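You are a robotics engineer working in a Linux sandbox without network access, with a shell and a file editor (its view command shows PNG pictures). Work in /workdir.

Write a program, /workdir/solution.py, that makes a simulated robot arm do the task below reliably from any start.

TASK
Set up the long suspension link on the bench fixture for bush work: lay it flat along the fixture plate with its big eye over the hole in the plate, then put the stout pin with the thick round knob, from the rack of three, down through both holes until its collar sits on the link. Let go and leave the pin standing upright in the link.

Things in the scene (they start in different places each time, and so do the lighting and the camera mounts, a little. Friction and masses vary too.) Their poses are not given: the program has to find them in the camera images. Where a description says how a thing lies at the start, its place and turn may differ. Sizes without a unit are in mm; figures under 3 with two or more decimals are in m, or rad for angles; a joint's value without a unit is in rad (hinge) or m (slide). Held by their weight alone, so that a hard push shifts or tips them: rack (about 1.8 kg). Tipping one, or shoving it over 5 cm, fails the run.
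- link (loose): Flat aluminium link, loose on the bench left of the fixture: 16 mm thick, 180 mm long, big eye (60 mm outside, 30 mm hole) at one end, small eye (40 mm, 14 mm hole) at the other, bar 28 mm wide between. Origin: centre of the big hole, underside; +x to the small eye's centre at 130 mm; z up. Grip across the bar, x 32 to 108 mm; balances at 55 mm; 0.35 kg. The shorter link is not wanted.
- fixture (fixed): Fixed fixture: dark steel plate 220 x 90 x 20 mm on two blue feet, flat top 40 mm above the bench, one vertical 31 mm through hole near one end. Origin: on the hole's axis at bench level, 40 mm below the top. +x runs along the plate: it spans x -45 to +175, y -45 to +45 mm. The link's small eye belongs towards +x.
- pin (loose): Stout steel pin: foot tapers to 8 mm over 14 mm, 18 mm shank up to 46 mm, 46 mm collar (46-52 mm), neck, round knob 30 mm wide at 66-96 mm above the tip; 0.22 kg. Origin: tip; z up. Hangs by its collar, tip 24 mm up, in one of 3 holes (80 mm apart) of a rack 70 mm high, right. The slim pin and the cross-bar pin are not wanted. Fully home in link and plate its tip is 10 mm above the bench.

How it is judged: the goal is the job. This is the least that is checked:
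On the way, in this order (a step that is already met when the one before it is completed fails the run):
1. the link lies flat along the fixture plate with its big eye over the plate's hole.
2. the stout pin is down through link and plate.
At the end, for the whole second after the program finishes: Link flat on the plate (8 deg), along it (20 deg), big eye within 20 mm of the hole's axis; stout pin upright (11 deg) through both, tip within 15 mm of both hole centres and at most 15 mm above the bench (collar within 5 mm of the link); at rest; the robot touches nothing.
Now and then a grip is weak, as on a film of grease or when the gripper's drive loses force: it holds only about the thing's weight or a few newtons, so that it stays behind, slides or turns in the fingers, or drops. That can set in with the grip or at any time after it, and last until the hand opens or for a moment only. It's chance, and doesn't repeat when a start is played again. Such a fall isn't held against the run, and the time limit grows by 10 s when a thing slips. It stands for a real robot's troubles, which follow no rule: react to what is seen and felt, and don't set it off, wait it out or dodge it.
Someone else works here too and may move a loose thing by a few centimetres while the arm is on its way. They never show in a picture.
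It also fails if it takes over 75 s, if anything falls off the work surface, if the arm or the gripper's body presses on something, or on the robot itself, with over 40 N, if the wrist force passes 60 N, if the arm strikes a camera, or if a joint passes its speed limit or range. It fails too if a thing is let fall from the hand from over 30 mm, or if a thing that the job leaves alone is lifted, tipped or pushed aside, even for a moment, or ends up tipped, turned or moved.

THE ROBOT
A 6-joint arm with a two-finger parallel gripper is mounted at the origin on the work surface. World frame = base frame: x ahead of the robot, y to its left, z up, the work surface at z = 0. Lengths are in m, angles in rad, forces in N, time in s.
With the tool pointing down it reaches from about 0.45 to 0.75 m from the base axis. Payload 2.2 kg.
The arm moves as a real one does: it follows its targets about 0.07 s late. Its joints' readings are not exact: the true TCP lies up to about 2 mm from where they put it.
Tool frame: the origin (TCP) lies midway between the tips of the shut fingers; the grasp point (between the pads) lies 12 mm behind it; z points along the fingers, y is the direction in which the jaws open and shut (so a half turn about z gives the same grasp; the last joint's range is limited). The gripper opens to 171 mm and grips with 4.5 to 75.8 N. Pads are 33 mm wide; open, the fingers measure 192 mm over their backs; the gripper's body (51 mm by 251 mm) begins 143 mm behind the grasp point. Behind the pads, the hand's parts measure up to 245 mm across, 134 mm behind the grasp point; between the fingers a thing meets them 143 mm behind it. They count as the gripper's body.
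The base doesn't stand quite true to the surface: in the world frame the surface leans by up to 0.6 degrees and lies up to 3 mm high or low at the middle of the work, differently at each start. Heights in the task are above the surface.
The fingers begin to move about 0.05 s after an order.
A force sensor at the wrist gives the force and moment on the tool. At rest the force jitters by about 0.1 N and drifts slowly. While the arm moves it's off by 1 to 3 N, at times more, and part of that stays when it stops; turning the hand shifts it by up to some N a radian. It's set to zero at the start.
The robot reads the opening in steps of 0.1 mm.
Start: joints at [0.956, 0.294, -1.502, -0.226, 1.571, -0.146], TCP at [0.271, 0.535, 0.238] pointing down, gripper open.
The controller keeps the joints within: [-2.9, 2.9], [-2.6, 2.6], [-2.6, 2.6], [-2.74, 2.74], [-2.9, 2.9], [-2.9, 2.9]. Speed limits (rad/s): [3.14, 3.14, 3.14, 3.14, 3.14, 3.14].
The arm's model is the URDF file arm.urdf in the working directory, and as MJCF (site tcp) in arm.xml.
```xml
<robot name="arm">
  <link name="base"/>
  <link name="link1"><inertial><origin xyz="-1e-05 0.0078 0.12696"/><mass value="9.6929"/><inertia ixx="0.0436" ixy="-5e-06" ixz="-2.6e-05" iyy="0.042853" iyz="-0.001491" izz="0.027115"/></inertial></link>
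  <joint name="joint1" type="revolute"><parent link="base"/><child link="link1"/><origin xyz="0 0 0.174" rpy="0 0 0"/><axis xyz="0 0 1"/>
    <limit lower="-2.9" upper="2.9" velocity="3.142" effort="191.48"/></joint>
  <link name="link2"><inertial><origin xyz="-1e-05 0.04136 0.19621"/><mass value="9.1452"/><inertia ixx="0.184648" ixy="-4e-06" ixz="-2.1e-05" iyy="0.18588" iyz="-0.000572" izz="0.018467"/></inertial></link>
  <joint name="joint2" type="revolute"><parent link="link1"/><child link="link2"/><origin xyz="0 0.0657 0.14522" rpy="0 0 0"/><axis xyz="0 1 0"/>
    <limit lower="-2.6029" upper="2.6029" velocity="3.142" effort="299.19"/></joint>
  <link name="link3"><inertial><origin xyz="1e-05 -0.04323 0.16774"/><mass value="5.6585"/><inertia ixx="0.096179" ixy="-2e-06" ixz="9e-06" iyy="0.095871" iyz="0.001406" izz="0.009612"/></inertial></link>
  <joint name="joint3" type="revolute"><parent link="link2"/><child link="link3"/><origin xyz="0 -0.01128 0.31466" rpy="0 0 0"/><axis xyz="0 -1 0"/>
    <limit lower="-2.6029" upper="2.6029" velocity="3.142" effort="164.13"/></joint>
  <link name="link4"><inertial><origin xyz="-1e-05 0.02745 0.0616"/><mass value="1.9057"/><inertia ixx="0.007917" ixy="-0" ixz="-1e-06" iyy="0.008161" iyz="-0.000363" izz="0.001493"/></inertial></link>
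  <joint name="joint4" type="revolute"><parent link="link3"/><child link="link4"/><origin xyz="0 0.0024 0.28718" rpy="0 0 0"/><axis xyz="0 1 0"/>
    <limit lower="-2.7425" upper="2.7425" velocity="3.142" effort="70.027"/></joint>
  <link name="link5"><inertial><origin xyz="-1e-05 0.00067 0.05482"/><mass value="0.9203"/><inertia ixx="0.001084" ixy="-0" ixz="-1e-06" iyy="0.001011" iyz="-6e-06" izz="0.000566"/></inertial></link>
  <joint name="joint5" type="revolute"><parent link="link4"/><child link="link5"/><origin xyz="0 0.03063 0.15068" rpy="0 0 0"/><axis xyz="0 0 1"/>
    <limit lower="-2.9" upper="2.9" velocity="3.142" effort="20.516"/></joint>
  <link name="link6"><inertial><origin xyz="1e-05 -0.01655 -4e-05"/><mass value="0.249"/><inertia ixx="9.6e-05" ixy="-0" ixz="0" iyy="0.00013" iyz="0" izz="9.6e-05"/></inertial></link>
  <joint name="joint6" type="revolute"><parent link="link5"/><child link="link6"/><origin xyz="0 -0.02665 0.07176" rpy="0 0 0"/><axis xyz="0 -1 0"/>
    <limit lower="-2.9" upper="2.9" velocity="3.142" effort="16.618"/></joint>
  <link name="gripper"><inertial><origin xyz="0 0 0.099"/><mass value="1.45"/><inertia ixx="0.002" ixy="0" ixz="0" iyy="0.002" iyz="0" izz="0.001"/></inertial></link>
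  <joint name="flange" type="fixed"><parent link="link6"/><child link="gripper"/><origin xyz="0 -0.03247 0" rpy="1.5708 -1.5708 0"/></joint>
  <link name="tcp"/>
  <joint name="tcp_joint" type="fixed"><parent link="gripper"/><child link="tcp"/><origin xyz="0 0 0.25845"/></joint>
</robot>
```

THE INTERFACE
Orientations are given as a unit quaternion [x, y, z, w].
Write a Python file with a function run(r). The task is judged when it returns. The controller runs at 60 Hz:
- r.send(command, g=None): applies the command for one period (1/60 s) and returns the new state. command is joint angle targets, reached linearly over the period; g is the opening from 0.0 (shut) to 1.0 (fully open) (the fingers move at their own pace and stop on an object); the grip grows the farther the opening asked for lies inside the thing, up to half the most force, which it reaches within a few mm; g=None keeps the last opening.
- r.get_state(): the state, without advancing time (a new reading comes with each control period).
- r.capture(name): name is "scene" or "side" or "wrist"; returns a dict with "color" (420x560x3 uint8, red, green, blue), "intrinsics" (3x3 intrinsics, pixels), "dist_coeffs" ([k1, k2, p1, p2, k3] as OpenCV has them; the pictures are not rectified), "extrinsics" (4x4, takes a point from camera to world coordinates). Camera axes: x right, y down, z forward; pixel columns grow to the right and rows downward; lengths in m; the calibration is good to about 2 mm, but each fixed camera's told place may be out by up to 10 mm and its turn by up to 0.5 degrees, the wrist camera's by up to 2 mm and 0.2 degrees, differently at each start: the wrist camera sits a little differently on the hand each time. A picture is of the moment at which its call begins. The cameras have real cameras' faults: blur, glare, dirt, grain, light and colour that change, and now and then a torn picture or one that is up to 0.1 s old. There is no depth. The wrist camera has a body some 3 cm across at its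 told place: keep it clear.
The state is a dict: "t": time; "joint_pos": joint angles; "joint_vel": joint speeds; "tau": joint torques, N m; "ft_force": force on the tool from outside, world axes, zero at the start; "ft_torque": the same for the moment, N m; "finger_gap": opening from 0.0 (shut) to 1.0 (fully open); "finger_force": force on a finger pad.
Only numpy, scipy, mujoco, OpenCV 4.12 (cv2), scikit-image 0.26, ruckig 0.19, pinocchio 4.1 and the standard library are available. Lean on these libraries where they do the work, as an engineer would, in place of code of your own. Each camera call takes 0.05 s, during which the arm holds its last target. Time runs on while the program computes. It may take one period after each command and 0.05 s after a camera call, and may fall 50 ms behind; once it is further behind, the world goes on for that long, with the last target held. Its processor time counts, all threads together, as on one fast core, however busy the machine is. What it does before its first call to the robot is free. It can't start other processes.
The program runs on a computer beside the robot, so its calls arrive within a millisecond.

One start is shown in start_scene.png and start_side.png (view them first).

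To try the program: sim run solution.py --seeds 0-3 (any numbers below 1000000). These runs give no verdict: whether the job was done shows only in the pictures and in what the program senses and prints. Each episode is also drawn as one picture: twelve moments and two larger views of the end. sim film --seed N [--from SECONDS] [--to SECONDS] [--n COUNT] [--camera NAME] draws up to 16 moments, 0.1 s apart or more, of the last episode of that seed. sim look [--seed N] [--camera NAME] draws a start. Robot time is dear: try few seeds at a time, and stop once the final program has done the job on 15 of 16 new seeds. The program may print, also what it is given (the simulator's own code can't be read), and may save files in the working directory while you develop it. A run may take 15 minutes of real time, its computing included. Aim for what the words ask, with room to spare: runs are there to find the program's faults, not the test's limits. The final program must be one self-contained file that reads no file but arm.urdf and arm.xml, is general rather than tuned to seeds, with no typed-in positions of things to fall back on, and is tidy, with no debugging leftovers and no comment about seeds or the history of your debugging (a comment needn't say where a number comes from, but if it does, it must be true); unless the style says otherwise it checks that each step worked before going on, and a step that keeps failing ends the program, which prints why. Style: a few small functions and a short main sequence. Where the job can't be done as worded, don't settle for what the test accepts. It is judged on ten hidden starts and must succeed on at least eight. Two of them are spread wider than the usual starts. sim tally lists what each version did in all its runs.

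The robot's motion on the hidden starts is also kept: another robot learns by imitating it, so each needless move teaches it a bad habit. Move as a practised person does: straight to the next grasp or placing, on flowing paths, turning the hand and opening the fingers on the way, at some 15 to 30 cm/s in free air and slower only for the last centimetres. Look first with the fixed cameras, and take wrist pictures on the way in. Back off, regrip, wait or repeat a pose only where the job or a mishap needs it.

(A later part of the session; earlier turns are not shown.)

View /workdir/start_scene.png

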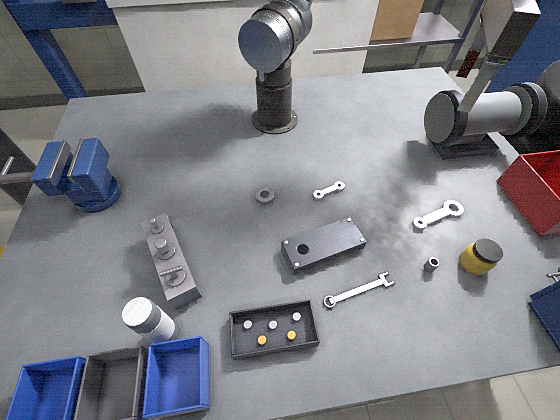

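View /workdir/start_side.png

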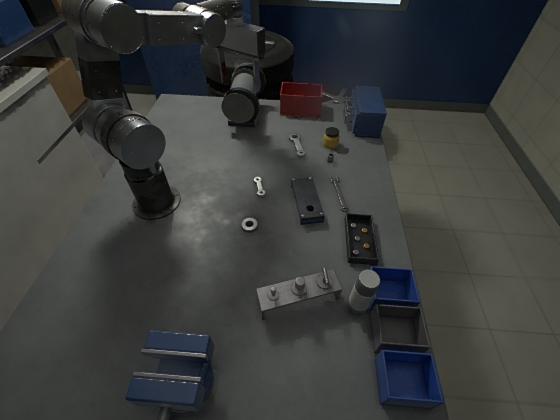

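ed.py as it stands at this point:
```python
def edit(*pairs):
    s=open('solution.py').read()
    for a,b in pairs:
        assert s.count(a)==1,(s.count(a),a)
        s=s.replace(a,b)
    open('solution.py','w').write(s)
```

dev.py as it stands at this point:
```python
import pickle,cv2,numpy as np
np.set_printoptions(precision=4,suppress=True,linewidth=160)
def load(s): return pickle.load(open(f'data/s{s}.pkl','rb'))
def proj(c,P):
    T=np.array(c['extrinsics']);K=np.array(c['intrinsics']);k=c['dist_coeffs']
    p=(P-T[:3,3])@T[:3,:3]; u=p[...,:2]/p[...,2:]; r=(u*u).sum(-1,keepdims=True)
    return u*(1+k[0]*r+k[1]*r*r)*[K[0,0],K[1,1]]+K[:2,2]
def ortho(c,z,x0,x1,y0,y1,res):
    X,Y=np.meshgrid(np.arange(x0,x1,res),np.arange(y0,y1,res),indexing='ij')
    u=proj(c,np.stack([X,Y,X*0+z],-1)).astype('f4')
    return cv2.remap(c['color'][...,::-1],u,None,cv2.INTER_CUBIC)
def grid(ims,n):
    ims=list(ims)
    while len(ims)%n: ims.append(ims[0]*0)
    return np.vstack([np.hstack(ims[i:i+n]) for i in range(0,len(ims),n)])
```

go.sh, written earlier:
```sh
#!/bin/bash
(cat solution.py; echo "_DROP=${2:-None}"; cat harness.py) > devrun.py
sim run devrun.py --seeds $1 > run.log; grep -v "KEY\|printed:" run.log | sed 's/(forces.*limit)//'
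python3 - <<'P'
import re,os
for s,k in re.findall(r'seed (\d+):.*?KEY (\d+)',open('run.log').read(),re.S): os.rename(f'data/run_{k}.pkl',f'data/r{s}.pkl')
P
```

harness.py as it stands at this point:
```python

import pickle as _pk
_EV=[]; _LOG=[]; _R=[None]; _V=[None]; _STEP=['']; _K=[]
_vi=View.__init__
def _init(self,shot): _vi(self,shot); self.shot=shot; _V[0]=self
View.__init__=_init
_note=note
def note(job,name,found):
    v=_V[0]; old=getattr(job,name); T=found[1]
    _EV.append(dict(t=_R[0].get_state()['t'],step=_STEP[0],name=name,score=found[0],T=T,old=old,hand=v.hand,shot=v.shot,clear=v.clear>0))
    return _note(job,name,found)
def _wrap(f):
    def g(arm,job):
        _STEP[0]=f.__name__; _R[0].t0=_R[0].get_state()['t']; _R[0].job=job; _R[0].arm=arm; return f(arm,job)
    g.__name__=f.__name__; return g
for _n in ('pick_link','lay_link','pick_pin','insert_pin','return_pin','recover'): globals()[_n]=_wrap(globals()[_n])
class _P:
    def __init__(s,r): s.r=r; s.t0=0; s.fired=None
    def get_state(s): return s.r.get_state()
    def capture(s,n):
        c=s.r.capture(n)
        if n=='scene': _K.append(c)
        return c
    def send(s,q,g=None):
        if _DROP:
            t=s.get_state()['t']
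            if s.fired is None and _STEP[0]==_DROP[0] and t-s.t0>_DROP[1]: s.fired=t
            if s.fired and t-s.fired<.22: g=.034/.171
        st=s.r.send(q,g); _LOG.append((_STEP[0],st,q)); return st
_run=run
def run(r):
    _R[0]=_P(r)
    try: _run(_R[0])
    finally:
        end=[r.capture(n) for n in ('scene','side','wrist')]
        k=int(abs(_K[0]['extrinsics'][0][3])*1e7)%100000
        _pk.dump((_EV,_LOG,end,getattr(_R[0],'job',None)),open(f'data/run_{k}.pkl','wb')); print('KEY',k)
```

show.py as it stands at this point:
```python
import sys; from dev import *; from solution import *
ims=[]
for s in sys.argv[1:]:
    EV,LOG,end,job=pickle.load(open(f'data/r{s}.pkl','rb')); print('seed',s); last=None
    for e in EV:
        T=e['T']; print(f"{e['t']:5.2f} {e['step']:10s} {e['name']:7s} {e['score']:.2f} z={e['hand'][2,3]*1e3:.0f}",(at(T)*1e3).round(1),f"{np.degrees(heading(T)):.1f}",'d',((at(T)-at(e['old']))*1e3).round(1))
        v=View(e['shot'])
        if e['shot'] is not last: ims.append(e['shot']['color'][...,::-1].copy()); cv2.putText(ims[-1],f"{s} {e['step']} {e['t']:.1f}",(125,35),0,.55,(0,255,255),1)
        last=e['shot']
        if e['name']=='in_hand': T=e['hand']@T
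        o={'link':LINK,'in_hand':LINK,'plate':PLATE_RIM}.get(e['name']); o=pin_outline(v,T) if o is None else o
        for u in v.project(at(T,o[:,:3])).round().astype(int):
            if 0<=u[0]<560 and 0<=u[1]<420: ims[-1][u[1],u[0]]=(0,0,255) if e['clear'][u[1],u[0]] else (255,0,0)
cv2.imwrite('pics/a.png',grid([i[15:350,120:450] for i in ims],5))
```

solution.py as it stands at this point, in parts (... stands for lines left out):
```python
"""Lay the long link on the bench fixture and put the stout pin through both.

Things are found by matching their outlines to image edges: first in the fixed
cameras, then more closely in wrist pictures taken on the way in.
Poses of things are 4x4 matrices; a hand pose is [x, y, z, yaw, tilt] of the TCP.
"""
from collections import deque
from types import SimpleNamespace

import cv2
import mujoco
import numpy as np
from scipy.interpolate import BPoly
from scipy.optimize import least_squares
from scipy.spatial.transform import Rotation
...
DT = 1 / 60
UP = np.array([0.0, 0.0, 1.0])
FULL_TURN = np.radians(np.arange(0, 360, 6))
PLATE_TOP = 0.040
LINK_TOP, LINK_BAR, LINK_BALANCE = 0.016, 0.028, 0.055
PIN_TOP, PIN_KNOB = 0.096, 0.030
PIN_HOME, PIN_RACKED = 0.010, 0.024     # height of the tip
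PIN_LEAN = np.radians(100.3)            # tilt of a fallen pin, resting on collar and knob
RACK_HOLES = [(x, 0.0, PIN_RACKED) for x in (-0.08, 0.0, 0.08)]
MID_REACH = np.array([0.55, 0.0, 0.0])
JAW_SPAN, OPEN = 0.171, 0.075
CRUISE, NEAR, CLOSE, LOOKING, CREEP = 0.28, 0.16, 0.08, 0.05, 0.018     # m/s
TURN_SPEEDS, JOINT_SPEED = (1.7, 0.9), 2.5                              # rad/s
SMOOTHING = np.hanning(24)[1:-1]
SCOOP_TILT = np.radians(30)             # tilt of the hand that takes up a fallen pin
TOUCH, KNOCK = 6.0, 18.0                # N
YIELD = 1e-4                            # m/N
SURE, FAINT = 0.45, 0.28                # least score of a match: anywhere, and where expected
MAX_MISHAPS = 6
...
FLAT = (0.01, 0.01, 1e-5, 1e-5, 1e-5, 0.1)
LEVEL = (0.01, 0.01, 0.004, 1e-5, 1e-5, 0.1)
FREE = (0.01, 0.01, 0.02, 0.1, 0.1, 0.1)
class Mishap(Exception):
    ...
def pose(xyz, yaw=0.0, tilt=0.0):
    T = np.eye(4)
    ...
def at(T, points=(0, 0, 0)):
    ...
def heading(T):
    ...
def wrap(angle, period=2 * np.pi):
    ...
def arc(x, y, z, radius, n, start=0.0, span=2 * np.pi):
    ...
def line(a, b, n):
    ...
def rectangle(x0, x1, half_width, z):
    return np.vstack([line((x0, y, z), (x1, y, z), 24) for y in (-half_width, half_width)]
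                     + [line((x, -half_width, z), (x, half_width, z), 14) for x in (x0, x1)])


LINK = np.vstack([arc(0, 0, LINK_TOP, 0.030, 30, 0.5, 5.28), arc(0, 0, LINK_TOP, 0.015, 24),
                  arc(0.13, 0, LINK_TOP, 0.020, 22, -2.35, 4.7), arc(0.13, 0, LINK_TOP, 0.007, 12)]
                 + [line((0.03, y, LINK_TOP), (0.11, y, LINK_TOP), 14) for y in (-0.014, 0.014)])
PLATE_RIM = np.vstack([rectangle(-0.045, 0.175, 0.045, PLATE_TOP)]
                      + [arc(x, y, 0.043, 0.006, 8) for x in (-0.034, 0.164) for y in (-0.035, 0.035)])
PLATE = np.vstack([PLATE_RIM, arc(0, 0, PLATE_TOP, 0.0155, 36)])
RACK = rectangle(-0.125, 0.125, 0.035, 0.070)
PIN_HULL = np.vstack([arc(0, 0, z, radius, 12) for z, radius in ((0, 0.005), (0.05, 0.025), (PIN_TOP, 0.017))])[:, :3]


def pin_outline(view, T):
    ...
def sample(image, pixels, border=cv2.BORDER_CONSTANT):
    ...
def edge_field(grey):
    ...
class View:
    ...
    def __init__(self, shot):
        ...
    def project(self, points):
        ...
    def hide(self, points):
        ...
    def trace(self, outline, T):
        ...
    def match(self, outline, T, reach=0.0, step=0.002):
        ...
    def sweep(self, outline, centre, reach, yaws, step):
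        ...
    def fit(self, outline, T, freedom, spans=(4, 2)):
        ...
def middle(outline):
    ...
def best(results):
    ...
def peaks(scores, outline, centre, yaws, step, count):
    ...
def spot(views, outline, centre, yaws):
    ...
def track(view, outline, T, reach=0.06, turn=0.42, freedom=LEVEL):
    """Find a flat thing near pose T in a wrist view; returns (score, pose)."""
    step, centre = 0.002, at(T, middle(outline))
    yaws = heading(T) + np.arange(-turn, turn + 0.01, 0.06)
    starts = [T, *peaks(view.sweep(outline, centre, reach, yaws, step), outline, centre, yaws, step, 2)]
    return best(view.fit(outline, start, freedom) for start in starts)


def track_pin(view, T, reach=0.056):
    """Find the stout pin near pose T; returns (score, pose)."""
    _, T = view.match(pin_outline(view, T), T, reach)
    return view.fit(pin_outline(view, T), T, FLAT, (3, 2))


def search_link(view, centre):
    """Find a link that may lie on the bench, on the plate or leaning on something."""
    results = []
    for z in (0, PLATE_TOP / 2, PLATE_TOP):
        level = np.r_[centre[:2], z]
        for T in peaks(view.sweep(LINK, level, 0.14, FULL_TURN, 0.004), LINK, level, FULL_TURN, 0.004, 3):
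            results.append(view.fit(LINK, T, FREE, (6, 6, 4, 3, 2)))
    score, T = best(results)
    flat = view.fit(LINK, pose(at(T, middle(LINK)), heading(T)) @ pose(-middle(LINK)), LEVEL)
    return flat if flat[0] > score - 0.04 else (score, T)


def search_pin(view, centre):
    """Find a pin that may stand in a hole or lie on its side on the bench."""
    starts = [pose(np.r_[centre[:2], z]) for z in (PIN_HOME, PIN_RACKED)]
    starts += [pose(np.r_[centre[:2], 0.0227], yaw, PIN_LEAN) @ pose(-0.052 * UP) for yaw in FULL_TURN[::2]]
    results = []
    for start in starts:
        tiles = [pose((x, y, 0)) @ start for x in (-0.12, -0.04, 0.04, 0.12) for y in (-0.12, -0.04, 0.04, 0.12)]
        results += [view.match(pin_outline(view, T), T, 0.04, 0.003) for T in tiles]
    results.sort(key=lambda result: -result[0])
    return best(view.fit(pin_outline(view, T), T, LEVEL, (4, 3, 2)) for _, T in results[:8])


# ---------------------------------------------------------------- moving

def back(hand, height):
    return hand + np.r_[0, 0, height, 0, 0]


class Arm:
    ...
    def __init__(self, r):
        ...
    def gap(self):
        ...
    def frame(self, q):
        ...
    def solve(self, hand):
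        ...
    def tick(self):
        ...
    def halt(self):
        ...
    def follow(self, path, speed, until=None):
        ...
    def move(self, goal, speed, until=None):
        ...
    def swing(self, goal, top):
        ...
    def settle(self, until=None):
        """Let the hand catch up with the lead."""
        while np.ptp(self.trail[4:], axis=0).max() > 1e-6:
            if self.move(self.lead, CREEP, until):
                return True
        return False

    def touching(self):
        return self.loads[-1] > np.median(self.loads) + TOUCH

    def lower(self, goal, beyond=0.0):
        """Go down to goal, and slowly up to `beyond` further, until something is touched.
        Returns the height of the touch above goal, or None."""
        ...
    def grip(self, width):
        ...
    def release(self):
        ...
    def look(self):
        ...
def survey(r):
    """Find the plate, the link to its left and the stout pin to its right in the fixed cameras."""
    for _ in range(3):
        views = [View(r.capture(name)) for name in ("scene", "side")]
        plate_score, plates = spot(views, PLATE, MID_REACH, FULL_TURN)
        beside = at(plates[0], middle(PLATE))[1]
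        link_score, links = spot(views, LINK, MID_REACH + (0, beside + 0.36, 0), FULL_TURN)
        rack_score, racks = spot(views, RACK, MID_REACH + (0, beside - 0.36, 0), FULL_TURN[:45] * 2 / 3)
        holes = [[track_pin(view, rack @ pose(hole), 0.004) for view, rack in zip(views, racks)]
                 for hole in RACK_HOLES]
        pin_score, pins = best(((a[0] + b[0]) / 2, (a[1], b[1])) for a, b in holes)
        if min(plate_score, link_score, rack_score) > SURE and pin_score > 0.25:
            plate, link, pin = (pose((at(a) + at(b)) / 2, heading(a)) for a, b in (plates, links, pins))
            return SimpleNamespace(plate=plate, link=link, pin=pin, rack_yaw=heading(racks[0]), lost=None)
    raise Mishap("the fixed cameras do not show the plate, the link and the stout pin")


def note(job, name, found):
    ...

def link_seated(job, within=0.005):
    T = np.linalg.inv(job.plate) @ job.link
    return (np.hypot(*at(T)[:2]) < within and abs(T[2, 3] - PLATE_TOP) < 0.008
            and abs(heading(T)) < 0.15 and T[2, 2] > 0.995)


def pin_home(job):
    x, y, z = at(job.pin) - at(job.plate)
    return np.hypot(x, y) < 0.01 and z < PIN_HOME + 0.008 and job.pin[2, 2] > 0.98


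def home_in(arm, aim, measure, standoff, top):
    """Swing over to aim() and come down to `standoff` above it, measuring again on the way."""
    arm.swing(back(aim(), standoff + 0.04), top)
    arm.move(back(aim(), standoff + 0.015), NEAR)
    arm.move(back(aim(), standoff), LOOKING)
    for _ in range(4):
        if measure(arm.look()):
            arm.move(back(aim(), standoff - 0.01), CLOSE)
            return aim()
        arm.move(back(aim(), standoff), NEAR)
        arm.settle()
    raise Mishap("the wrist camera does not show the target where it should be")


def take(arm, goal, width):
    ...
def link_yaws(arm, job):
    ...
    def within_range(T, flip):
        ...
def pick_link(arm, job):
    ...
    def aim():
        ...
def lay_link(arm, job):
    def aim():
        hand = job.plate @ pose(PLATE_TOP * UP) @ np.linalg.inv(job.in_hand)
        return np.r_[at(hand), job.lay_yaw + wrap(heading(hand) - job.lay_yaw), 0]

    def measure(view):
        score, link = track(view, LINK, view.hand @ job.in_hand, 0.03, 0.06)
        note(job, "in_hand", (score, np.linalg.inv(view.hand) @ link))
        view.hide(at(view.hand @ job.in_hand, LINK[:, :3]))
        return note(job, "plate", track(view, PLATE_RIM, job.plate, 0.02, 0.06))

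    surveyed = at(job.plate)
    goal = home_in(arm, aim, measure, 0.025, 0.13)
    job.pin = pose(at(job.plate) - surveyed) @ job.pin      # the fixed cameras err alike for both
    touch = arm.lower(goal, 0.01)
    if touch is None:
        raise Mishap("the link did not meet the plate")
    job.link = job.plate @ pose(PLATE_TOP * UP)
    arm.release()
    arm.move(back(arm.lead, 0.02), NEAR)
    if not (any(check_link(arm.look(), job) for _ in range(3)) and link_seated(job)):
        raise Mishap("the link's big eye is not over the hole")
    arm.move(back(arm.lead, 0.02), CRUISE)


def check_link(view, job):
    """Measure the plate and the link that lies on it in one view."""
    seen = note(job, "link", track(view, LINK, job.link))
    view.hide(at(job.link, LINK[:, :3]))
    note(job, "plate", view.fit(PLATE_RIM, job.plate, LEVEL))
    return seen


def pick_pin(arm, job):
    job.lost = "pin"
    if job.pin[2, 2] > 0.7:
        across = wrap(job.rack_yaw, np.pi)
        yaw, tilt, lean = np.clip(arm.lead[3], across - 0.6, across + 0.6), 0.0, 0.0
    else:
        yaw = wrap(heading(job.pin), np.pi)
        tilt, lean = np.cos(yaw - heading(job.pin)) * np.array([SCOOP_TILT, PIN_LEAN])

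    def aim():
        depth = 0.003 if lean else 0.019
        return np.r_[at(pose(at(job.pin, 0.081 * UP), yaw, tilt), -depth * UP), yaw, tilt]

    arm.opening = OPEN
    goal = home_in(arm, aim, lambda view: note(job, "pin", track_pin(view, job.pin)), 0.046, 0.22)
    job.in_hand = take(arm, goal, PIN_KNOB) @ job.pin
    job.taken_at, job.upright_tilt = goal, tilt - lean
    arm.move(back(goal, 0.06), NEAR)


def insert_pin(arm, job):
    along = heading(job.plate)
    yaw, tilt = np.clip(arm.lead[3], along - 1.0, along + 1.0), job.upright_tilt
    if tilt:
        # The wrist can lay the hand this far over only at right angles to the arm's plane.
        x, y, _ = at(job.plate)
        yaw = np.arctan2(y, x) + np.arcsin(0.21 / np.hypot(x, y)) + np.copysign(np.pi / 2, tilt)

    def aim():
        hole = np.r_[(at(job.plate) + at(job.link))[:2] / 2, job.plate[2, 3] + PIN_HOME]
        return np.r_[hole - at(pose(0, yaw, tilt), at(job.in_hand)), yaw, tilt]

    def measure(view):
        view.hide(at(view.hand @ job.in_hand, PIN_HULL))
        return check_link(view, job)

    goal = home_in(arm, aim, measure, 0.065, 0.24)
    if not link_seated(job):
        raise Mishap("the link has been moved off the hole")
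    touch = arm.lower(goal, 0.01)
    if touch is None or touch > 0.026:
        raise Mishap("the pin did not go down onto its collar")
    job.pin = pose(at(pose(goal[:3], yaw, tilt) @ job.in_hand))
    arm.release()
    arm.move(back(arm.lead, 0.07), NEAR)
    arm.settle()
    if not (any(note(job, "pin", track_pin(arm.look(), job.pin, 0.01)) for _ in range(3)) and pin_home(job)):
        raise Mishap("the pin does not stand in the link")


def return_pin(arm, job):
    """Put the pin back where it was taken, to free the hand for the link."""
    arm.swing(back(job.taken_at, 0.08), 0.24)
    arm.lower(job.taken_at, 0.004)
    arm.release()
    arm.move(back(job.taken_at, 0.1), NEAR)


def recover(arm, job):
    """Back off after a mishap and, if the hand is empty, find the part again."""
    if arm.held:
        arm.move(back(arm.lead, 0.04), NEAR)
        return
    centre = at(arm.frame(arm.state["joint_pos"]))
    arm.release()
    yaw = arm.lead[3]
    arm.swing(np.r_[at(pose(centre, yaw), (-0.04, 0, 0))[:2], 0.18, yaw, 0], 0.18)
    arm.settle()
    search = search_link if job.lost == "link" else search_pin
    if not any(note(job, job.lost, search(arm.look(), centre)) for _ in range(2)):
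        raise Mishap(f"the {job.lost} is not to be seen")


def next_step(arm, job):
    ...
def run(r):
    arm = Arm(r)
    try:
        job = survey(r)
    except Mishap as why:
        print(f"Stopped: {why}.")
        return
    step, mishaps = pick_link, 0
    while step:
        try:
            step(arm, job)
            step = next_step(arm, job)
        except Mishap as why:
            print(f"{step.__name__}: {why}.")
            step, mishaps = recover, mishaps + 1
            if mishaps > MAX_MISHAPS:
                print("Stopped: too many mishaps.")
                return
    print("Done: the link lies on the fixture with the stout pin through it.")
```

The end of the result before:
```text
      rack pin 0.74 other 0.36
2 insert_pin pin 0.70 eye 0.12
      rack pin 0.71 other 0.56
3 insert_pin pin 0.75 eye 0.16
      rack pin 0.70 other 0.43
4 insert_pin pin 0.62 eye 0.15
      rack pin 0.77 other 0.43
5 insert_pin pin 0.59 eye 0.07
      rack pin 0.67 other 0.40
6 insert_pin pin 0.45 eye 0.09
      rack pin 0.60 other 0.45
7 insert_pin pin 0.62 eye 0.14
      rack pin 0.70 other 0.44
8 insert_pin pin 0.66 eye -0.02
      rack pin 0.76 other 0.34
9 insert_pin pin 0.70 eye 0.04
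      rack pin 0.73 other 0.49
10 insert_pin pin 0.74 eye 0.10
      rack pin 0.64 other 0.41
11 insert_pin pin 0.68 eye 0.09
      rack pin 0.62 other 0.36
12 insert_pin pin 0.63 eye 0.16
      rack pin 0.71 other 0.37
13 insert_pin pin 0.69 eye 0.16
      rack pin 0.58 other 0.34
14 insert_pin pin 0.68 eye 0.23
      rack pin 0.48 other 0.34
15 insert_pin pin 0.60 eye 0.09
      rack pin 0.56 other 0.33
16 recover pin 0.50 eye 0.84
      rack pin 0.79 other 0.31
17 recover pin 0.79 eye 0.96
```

```bash
cd /workdir; python3 - <<'E'
from ed import edit
s=open('solution.py').read()
def between(a,b): return s[s.index(a):s.index(b)]
edit(
(between('def track_pin','def search_link'),'''def track_pin(view, T, reach):
    """Find the stout pin within reach of pose T; returns (score, pose)."""
    _, T = view.match(pin_outline(view, T), T, reach)
    return view.fit(pin_outline(view, T), T, FLAT, (3, 2))


def follow_pin(view, T):
    """Find the pin where it is expected, unless it shows clearly better some way off."""
    near, far = track_pin(view, T, 0.01), track_pin(view, T, 0.046)
    return far if far[0] > near[0] + 0.15 else near


'''),
(between('def search_pin','# ---------------------------------------------------------------- moving'),'''def search_fallen_pin(view, centre):
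    """Find a pin that lies on its side on the bench."""
    results = []
    for x, y, yaw in product((-0.12, -0.04, 0.04, 0.12), (-0.12, -0.04, 0.04, 0.12), FULL_TURN[::2]):
        T = pose(centre + (x, y, 0.0226), yaw, PIN_LEAN) @ pose(-0.052 * UP)
        results.append(view.match(pin_outline(view, T), T, 0.04, 0.003))
    results.sort(key=lambda result: -result[0])
    return best(view.fit(pin_outline(view, T), T, FLAT, (4, 3, 2)) for _, T in results[:20])


'''),
("from types","from itertools import product\nfrom types"),
("PLATE_RIM = np","LINK_HOLE = arc(0, 0, LINK_TOP, 0.015, 24)\nPLATE_RIM = np"),
("abs(T[2, 3] - PLATE_TOP) < 0.008","abs(T[2, 3] - PLATE_TOP) < 0.012"),
(between('def pin_home','def home_in'),'''def pin_home(view, job):
    """Whether the pin shows standing in the link, its collar hiding the link's hole."""
    score, _ = track_pin(view, job.plate @ pose(PIN_HOME * UP), 0.008)
    return score > FAINT and view.match(LINK_HOLE, job.link, 0.002)[0] < 0.6


'''),
("rack_yaw=heading(racks[0]), lost=None)","rack=racks[0], lost=None, done=False)"),
(between('def pick_pin','def insert_pin'),'''def grip_knob(arm, job, yaw, tilt, height, depth):
    """Grip the pin at `height` above its tip, the fingertips reaching `depth` beyond that point."""
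    def aim():
        return np.r_[at(pose(at(job.pin, height * UP), yaw, tilt), -depth * UP), yaw, tilt]

    def measure(view):
        return note(job, "pin", follow_pin(view, job.pin))

    arm.opening = OPEN
    job.taken_at = home_in(arm, aim, measure, 0.046, aim()[2] + 0.13)
    job.in_hand = take(arm, job.taken_at, PIN_KNOB) @ job.pin


def pick_pin(arm, job):
    """Take the pin from the rack, the jaws roughly across it to clear the other pins."""
    job.lost, job.upright_tilt = "pin", 0.0
    along = wrap(heading(job.rack), np.pi)
    grip_knob(arm, job, np.clip(arm.lead[3], along - 0.6, along + 0.6), 0.0, PIN_TOP, 0.034)
    arm.move(back(arm.lead, 0.06), NEAR)


def pick_fallen_pin(arm, job):
    """Take a lying pin with the hand leaning over its knob, so that the wrist can stand it up.
    A knob too near the plate or the rack for that is first drawn away."""
    yaw = wrap(heading(job.pin), np.pi)
    sense = np.cos(yaw - heading(job.pin))
    rims = np.vstack([at(job.plate, PLATE_RIM[:, :3]), at(job.rack, RACK[:, :3])])
    if np.hypot(*(rims - at(job.pin, 0.11 * UP)).T[:2]).min() < 0.025:
        grip_knob(arm, job, yaw, 0.0, 0.074, 0.007)
        goal = arm.lead - np.r_[0.04 * job.pin[:2, 2], 0, 0, 0]
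        arm.swing(back(goal, 0.01), 0.03)
        arm.lower(goal, 0.004)
        job.pin = pose(goal[:3] - job.taken_at[:3]) @ job.pin
        arm.release()
    grip_knob(arm, job, yaw, sense * SCOOP_TILT, 0.081, 0.002)
    job.upright_tilt = sense * (SCOOP_TILT - PIN_LEAN)
    arm.move(back(arm.lead, 0.1), NEAR)


'''),
(between('    job.pin = pose(at(pose(goal[:3], yaw, tilt)','def return_pin'),'''    arm.release()
    arm.move(back(arm.lead, 0.07) * (1, 1, 1, 1, 1), NEAR)
    arm.move(arm.lead * (1, 1, 1, 1, 0), NEAR)
    arm.settle()
    job.done = any(pin_home(arm.look(), job) for _ in range(3))
    if not job.done:
        raise Mishap("the pin does not stand in the link")


'''.replace(" * (1, 1, 1, 1, 1)","")),
(between('def recover','def run'),'''def find_again(view, job, centre):
    if job.lost == "link":
        return note(job, "link", search_link(view, centre))
    if np.hypot(*(centre - at(job.plate))[:2]) < 0.05:
        job.done = pin_home(view, job)
    return (job.done or note(job, "pin", best([follow_pin(view, job.pin), search_fallen_pin(view, centre)])))


def recover(arm, job):
    """Back off after a mishap and, if the hand is empty, find the part again."""
    if arm.held:
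        arm.move(back(arm.lead, 0.04), NEAR)
        return
    centre = np.r_[at(arm.frame(arm.state["joint_pos"]))[:2], job.plate[2, 3]]
    arm.release()
    yaw, height = arm.lead[3], 0.12 if job.lost == "link" else 0.17
    arm.swing(np.r_[at(pose(centre, yaw), (-0.03, 0, 0))[:2], height, yaw, 0], height)
    arm.settle()
    for _ in range(3):
        arm.pause(0.2)
        if find_again(arm.look(), job, centre):
            return
    raise Mishap(f"the {job.lost} is not to be seen")


def next_step(arm, job):
    if arm.held == LINK_BAR:
        return lay_link
    if arm.held == PIN_KNOB:
        return insert_pin if link_seated(job) else return_pin
    if not link_seated(job):
        return pick_link
    return pick_pin if job.pin[2, 2] > 0.7 else pick_fallen_pin


'''),
("while step:","while not job.done:"),
("    def touching(self):",'''    def pause(self, seconds):
        for _ in range(round(seconds / DT)):
            self.tick()

    def touching(self):'''),
)
E
sed -i "s/'return_pin','recover'/'return_pin','recover','pick_fallen_pin'/" harness.py
sed -i "s/^    for e in EV:/    if os.environ.get('R'): EV=EV[min([i for i,e in enumerate(EV) if e['step']=='recover']+[99]):]\n    for e in EV:/; s/^import sys;/import sys,os;/" show.py
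./go.sh 16-19 '("insert_pin",0.7)'; R=1 python3 show.py 16 17 18 19| grep -v in_hand
```

View /workdir/pics/a.png

```text
seed 16: ran (31.83 s, 2.55 s of it while the program computed)
  peaks : {'wrist_N': 46.63, 'joint_speed': 0.56}; upsets: ['link was moved 20 mm at 2.0 s']
    insert_pin: the part slipped out of the fingers.
    insert_pin: the hand ran into something.
    insert_pin: the hand ran into something.
    insert_pin: the hand ran into something.
    insert_pin: the hand ran into something.
    insert_pin: the hand ran into something.
    insert_pin: the hand ran into something.
    Stopped: too many mishaps.
seed 17: ran (38.13 s, 5.85 s of it while the program computed)
  peaks : {'wrist_N': 43.76, 'joint_speed': 0.56}
    insert_pin: the part slipped out of the fingers.
    insert_pin: the part slipped out of the fingers.
    pick_fallen_pin: the fingers closed on 36 mm, not 30 mm.
    insert_pin: the hand ran into something.
    insert_pin: the hand ran into something.
    insert_pin: the hand ran into something.
    insert_pin: the hand ran into something.
    Stopped: too many mishaps.
seed 18: ran (37.2 s, 7.58 s of it while the program computed)
  peaks : {'wrist_N': 40.7, 'joint_speed': 0.6}; upsets: ['link was moved 35 mm at 2.0 s']
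    insert_pin: the part slipped out of the fingers.
    recover: the pin is not to be seen.
    insert_pin: the hand ran into something.
    insert_pin: the hand ran into something.
    insert_pin: the hand ran into something.
    insert_pin: the hand ran into something.
    insert_pin: the hand ran into something.
    Stopped: too many mishaps.
seed 19: ran (32.4 s, 3.77 s of it while the program computed)
  peaks : {'wrist_N': 39.54, 'joint_speed': 0.8}
    insert_pin: the part slipped out of the fingers.
    pick_fallen_pin: the wrist camera does not show the target where it should be.
    insert_pin: the hand ran into something.
    insert_pin: the hand ran into something.
    insert_pin: the hand ran into something.
    insert_pin: the hand ran into something.
    insert_pin: the hand ran into something.
    Stopped: too many mishaps.
4 run
seed 16
15.17 recover    pin     0.53 z=171 [ 530.7 -198.7   35.5] -95.9 d [113.2 186.1   9.4]
16.28 pick_fallen_pin pin     0.72 z=72 [ 532.5 -198.7   35.5] -95.8 d [ 1.8 -0.1 -0. ]
19.63 pick_fallen_pin pin     0.54 z=76 [ 517.5 -238.3   35.5] -98.6 d [-11.1  -0.4  -0. ]
seed 17
14.06 recover    pin     0.60 z=170 [ 527.7 -462.4   27.3] 161.8 d [-0.6  1.9 -0. ]
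14.86 pick_pin   pin     0.78 z=145 [ 527.5 -462.9   27.3] 174.4 d [-0.2 -0.6 -0. ]
20.33 recover    pin     0.64 z=171 [ 458.7 -357.9   36.1] -85.6 d [-68.8 105.    8.8]
22.02 pick_fallen_pin pin     0.47 z=76 [ 451.9 -364.6   36.1] -86.3 d [-6.8 -6.7 -0. ]
27.30 recover    pin     0.57 z=171 [ 454.  -360.6   36.1] -88.5 d [ 2.1  3.9 -0. ]
28.42 pick_fallen_pin pin     0.53 z=76 [ 454.4 -364.6   36.1] -88.5 d [ 0.4 -4.  -0. ]
seed 18
15.26 recover    pin     0.40 z=171 [ 612.3 -103.8   39.2] -118.4 d [125.1 225.    8.9]
17.15 recover    pin     0.41 z=170 [ 663.9 -334.1   39.2] -83.8 d [176.6  -5.3   8.9]
19.33 recover    pin     0.41 z=170 [ 663.8 -334.    39.2] -83.9 d [176.6  -5.3   8.9]
21.63 recover    pin     0.46 z=171 [ 617.4 -107.1   39.2] -119.2 d [130.2 221.7   8.9]
22.80 pick_fallen_pin pin     0.48 z=74 [ 620.4 -107.3   39.2] -120.1 d [ 3.  -0.2 -0. ]
26.40 pick_fallen_pin pin     0.56 z=81 [ 597.2 -141.3   39.2] -123.6 d [-3.4  0.1 -0. ]
seed 19
16.04 recover    pin     0.50 z=171 [605.1 -90.9  33.2] -107.1 d [286.4 208.9   8.7]
17.44 pick_fallen_pin pin     0.21 z=68 [ 600.7 -101.    33.2] -105.3 d [ -4.3 -10.1  -0. ]
17.77 pick_fallen_pin pin     0.20 z=59 [ 600.8 -100.5   33.2] -105.5 d [-4.3 -9.6 -0. ]
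17.84 pick_fallen_pin pin     0.21 z=58 [ 601.2 -100.5   33.2] -105.3 d [-3.9 -9.6 -0. ]
17.91 pick_fallen_pin pin     0.21 z=59 [ 601.3 -100.5   33.2] -105.0 d [-3.8 -9.6 -0. ]
20.37 recover    pin     0.49 z=169 [492.4  77.4  33.2] 72.2 d [-112.7  168.3    0. ]
21.52 pick_fallen_pin pin     0.45 z=77 [487.4  78.9  33.2] 70.6 d [-5.   1.5 -0. ]
```

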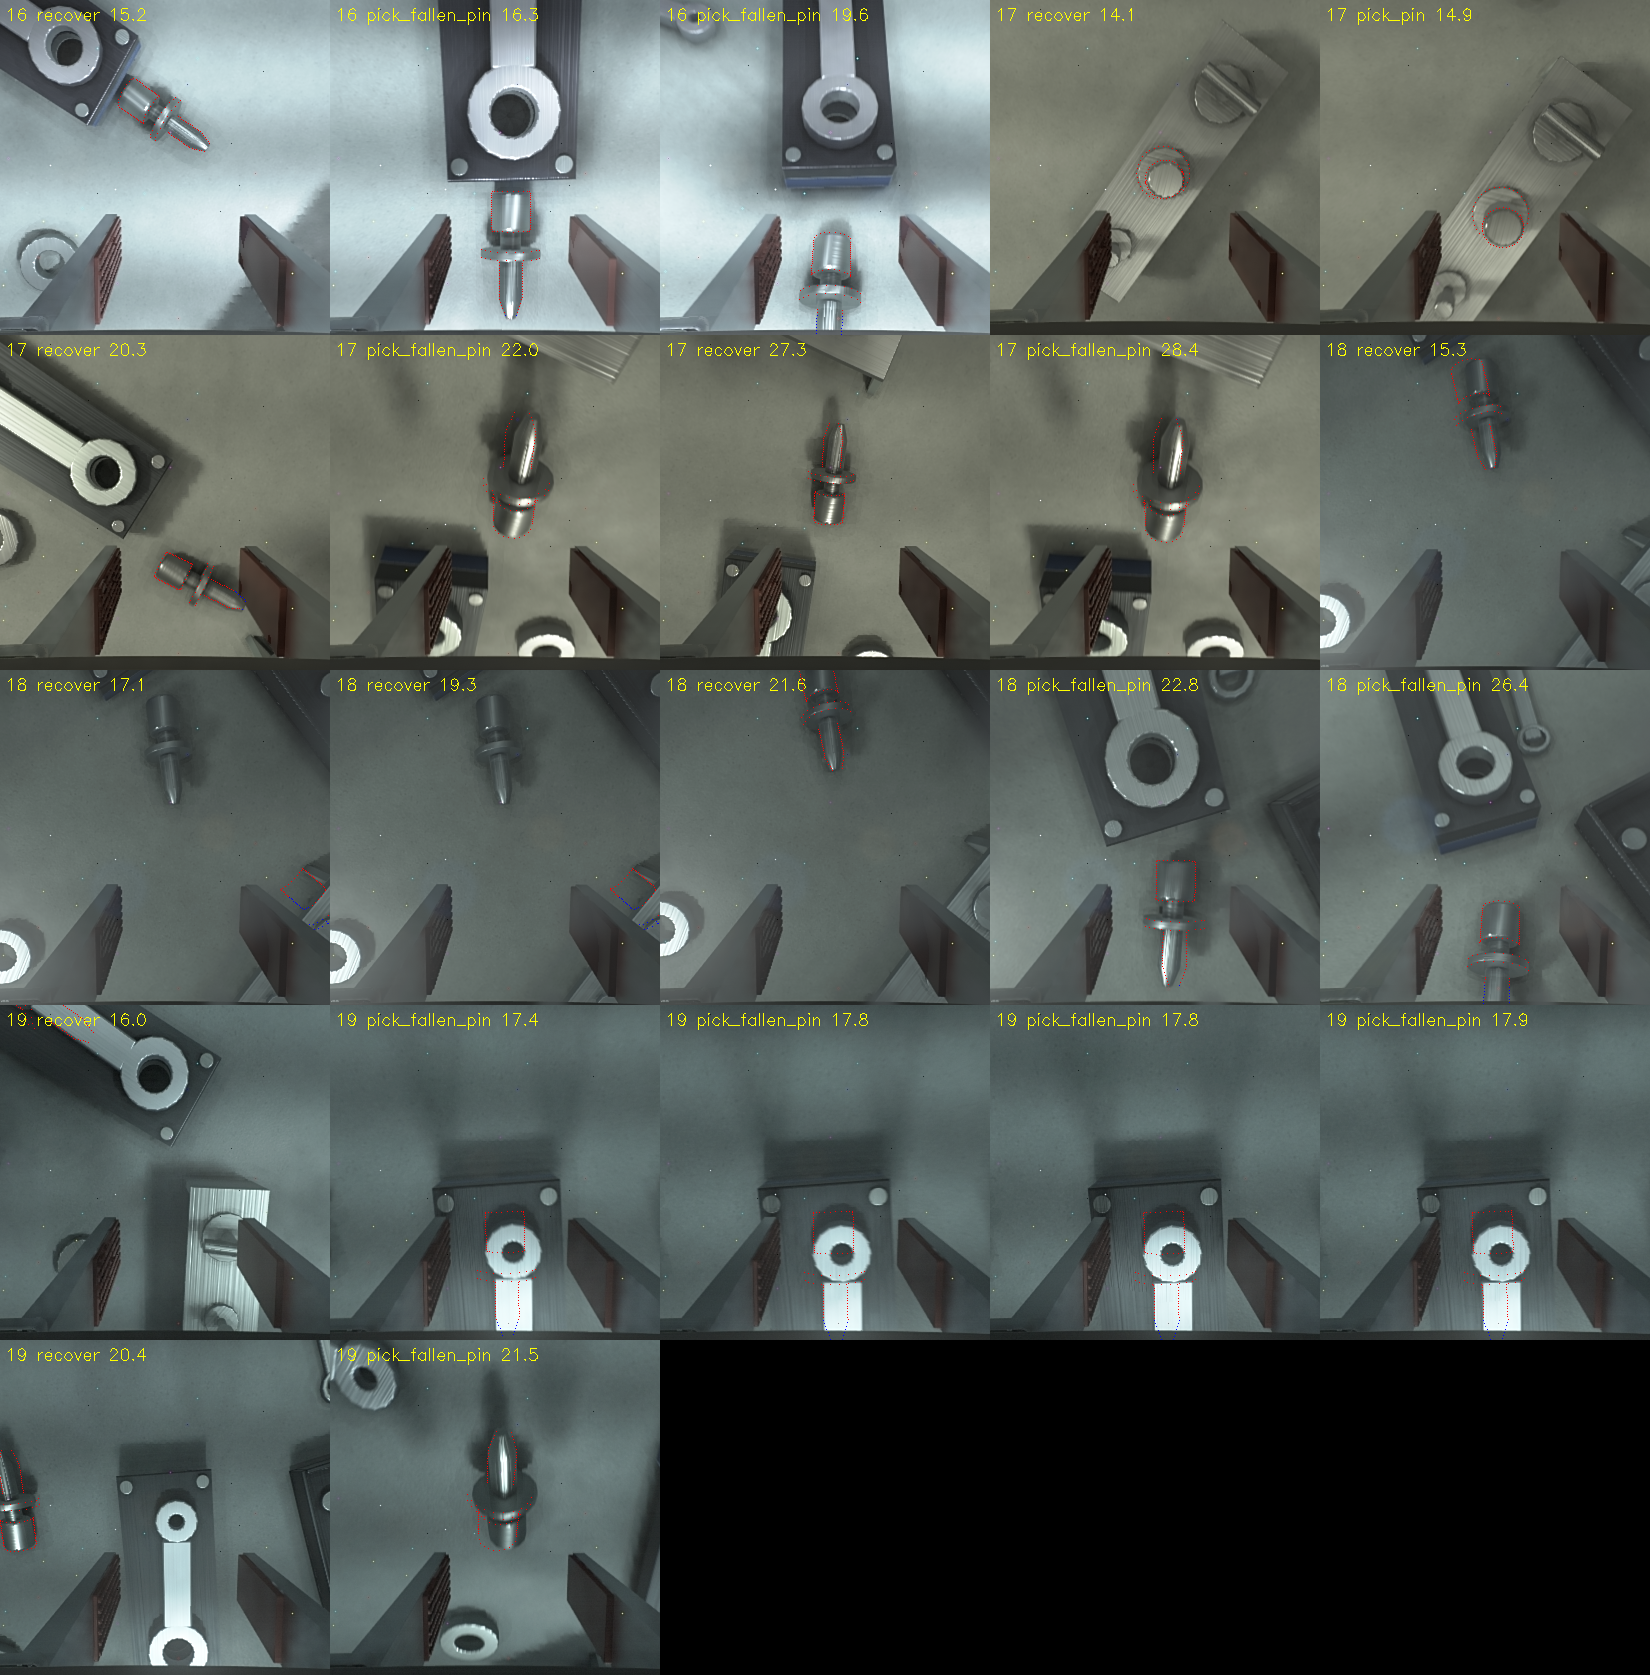

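```bash
cd /workdir; cp $(ls -t pics/film_*_16.png | head -1) pics/b.png; python3 - <<'E'
from dev import *; import mujoco
m=mujoco.MjModel.from_xml_path('arm.xml');d=mujoco.MjData(m)
def fk(q): d.qpos[:]=q; mujoco.mj_kinematics(m,d); return d.site_xpos[0].copy()
for k in (16,17,18,19):
  L=pickle.load(open(f'data/r{k}.pkl','rb'))[1]; c=0
  for n,s,q in L:
    if np.linalg.norm(s['ft_force'])>14 and c<3: c+=1; print(k,n,round(s['t'],2),fk(s['joint_pos']),d.site_xmat[0][2::3],s['joint_pos'].round(2),s['ft_force'].round(),s['ft_torque'].round(1))
E
```

View /workdir/pics/b.png

```text
16 pick_fallen_pin 21.1 [ 0.5321 -0.1594  0.0216] [ 0.0588  0.4963 -0.8662] [-0.7   0.64 -1.74 -0.5   2.   -2.23] [-2.  0. 14.] [0.8 0.4 0.2]
16 pick_fallen_pin 21.12 [ 0.5321 -0.1595  0.0216] [ 0.0589  0.4963 -0.8661] [-0.7   0.64 -1.74 -0.5   2.   -2.23] [-2.  1. 14.] [0.8 0.5 0.3]
16 pick_fallen_pin 21.13 [ 0.5322 -0.1595  0.0216] [ 0.0589  0.4963 -0.8661] [-0.7   0.64 -1.74 -0.5   2.   -2.23] [-2.  1. 14.] [0.8 0.5 0.3]
17 pick_fallen_pin 29.85 [ 0.4543 -0.2853  0.0218] [-0.0084  0.4974 -0.8675] [-0.91  0.69 -1.53 -0.22  1.87  0.57] [-2. -1. 17.] [1.3 0.8 0.4]
17 pick_fallen_pin 29.87 [ 0.4544 -0.2855  0.0219] [-0.0079  0.4973 -0.8676] [-0.91  0.69 -1.53 -0.22  1.88  0.57] [-2. -1. 19.] [1.6 0.9 0.4]
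17 pick_fallen_pin 29.88 [ 0.4544 -0.2856  0.022 ] [-0.0076  0.4972 -0.8676] [-0.91  0.68 -1.53 -0.22  1.88  0.57] [-3. -1. 19.] [1.7 0.9 0.4]
18 insert_pin 30.7 [0.6996 0.0176 0.0774] [ 0.332  -0.8764 -0.3489] [ 0.33  1.24 -1.4  -1.15  0.36 -1.67] [-8. -2. 23.] [-4.  -0.9 -1.3]
18 recover 30.72 [0.7006 0.0171 0.0768] [ 0.3362 -0.88   -0.3356] [ 0.33  1.26 -1.38 -1.17  0.34 -1.67] [-6. -2. 23.] [-4.8 -1.1 -1.4]
18 recover 30.73 [0.7016 0.0169 0.0762] [ 0.3401 -0.8822 -0.3256] [ 0.33  1.28 -1.37 -1.18  0.33 -1.68] [-2.  1. 27.] [-5.2 -1.6 -0.8]
19 insert_pin 25.87 [ 0.5926 -0.1805  0.0716] [ 0.1231 -0.9273 -0.3535] [ 0.05  1.25 -1.74 -1.64  0.37  1.33] [-3.  2. 15.] [-2.2 -0.1 -0.4]
19 insert_pin 25.88 [ 0.5934 -0.1819  0.0715] [ 0.1172 -0.9328 -0.3409] [ 0.05  1.25 -1.73 -1.62  0.36  1.35] [-3.  4. 19.] [-3.4 -0.2 -0.5]
19 recover 25.9 [ 0.5945 -0.183   0.0715] [ 0.1126 -0.9372 -0.3301] [ 0.05  1.26 -1.72 -1.61  0.34  1.36] [-2.  4. 22.] [-4.3 -0.3 -0.5]
```

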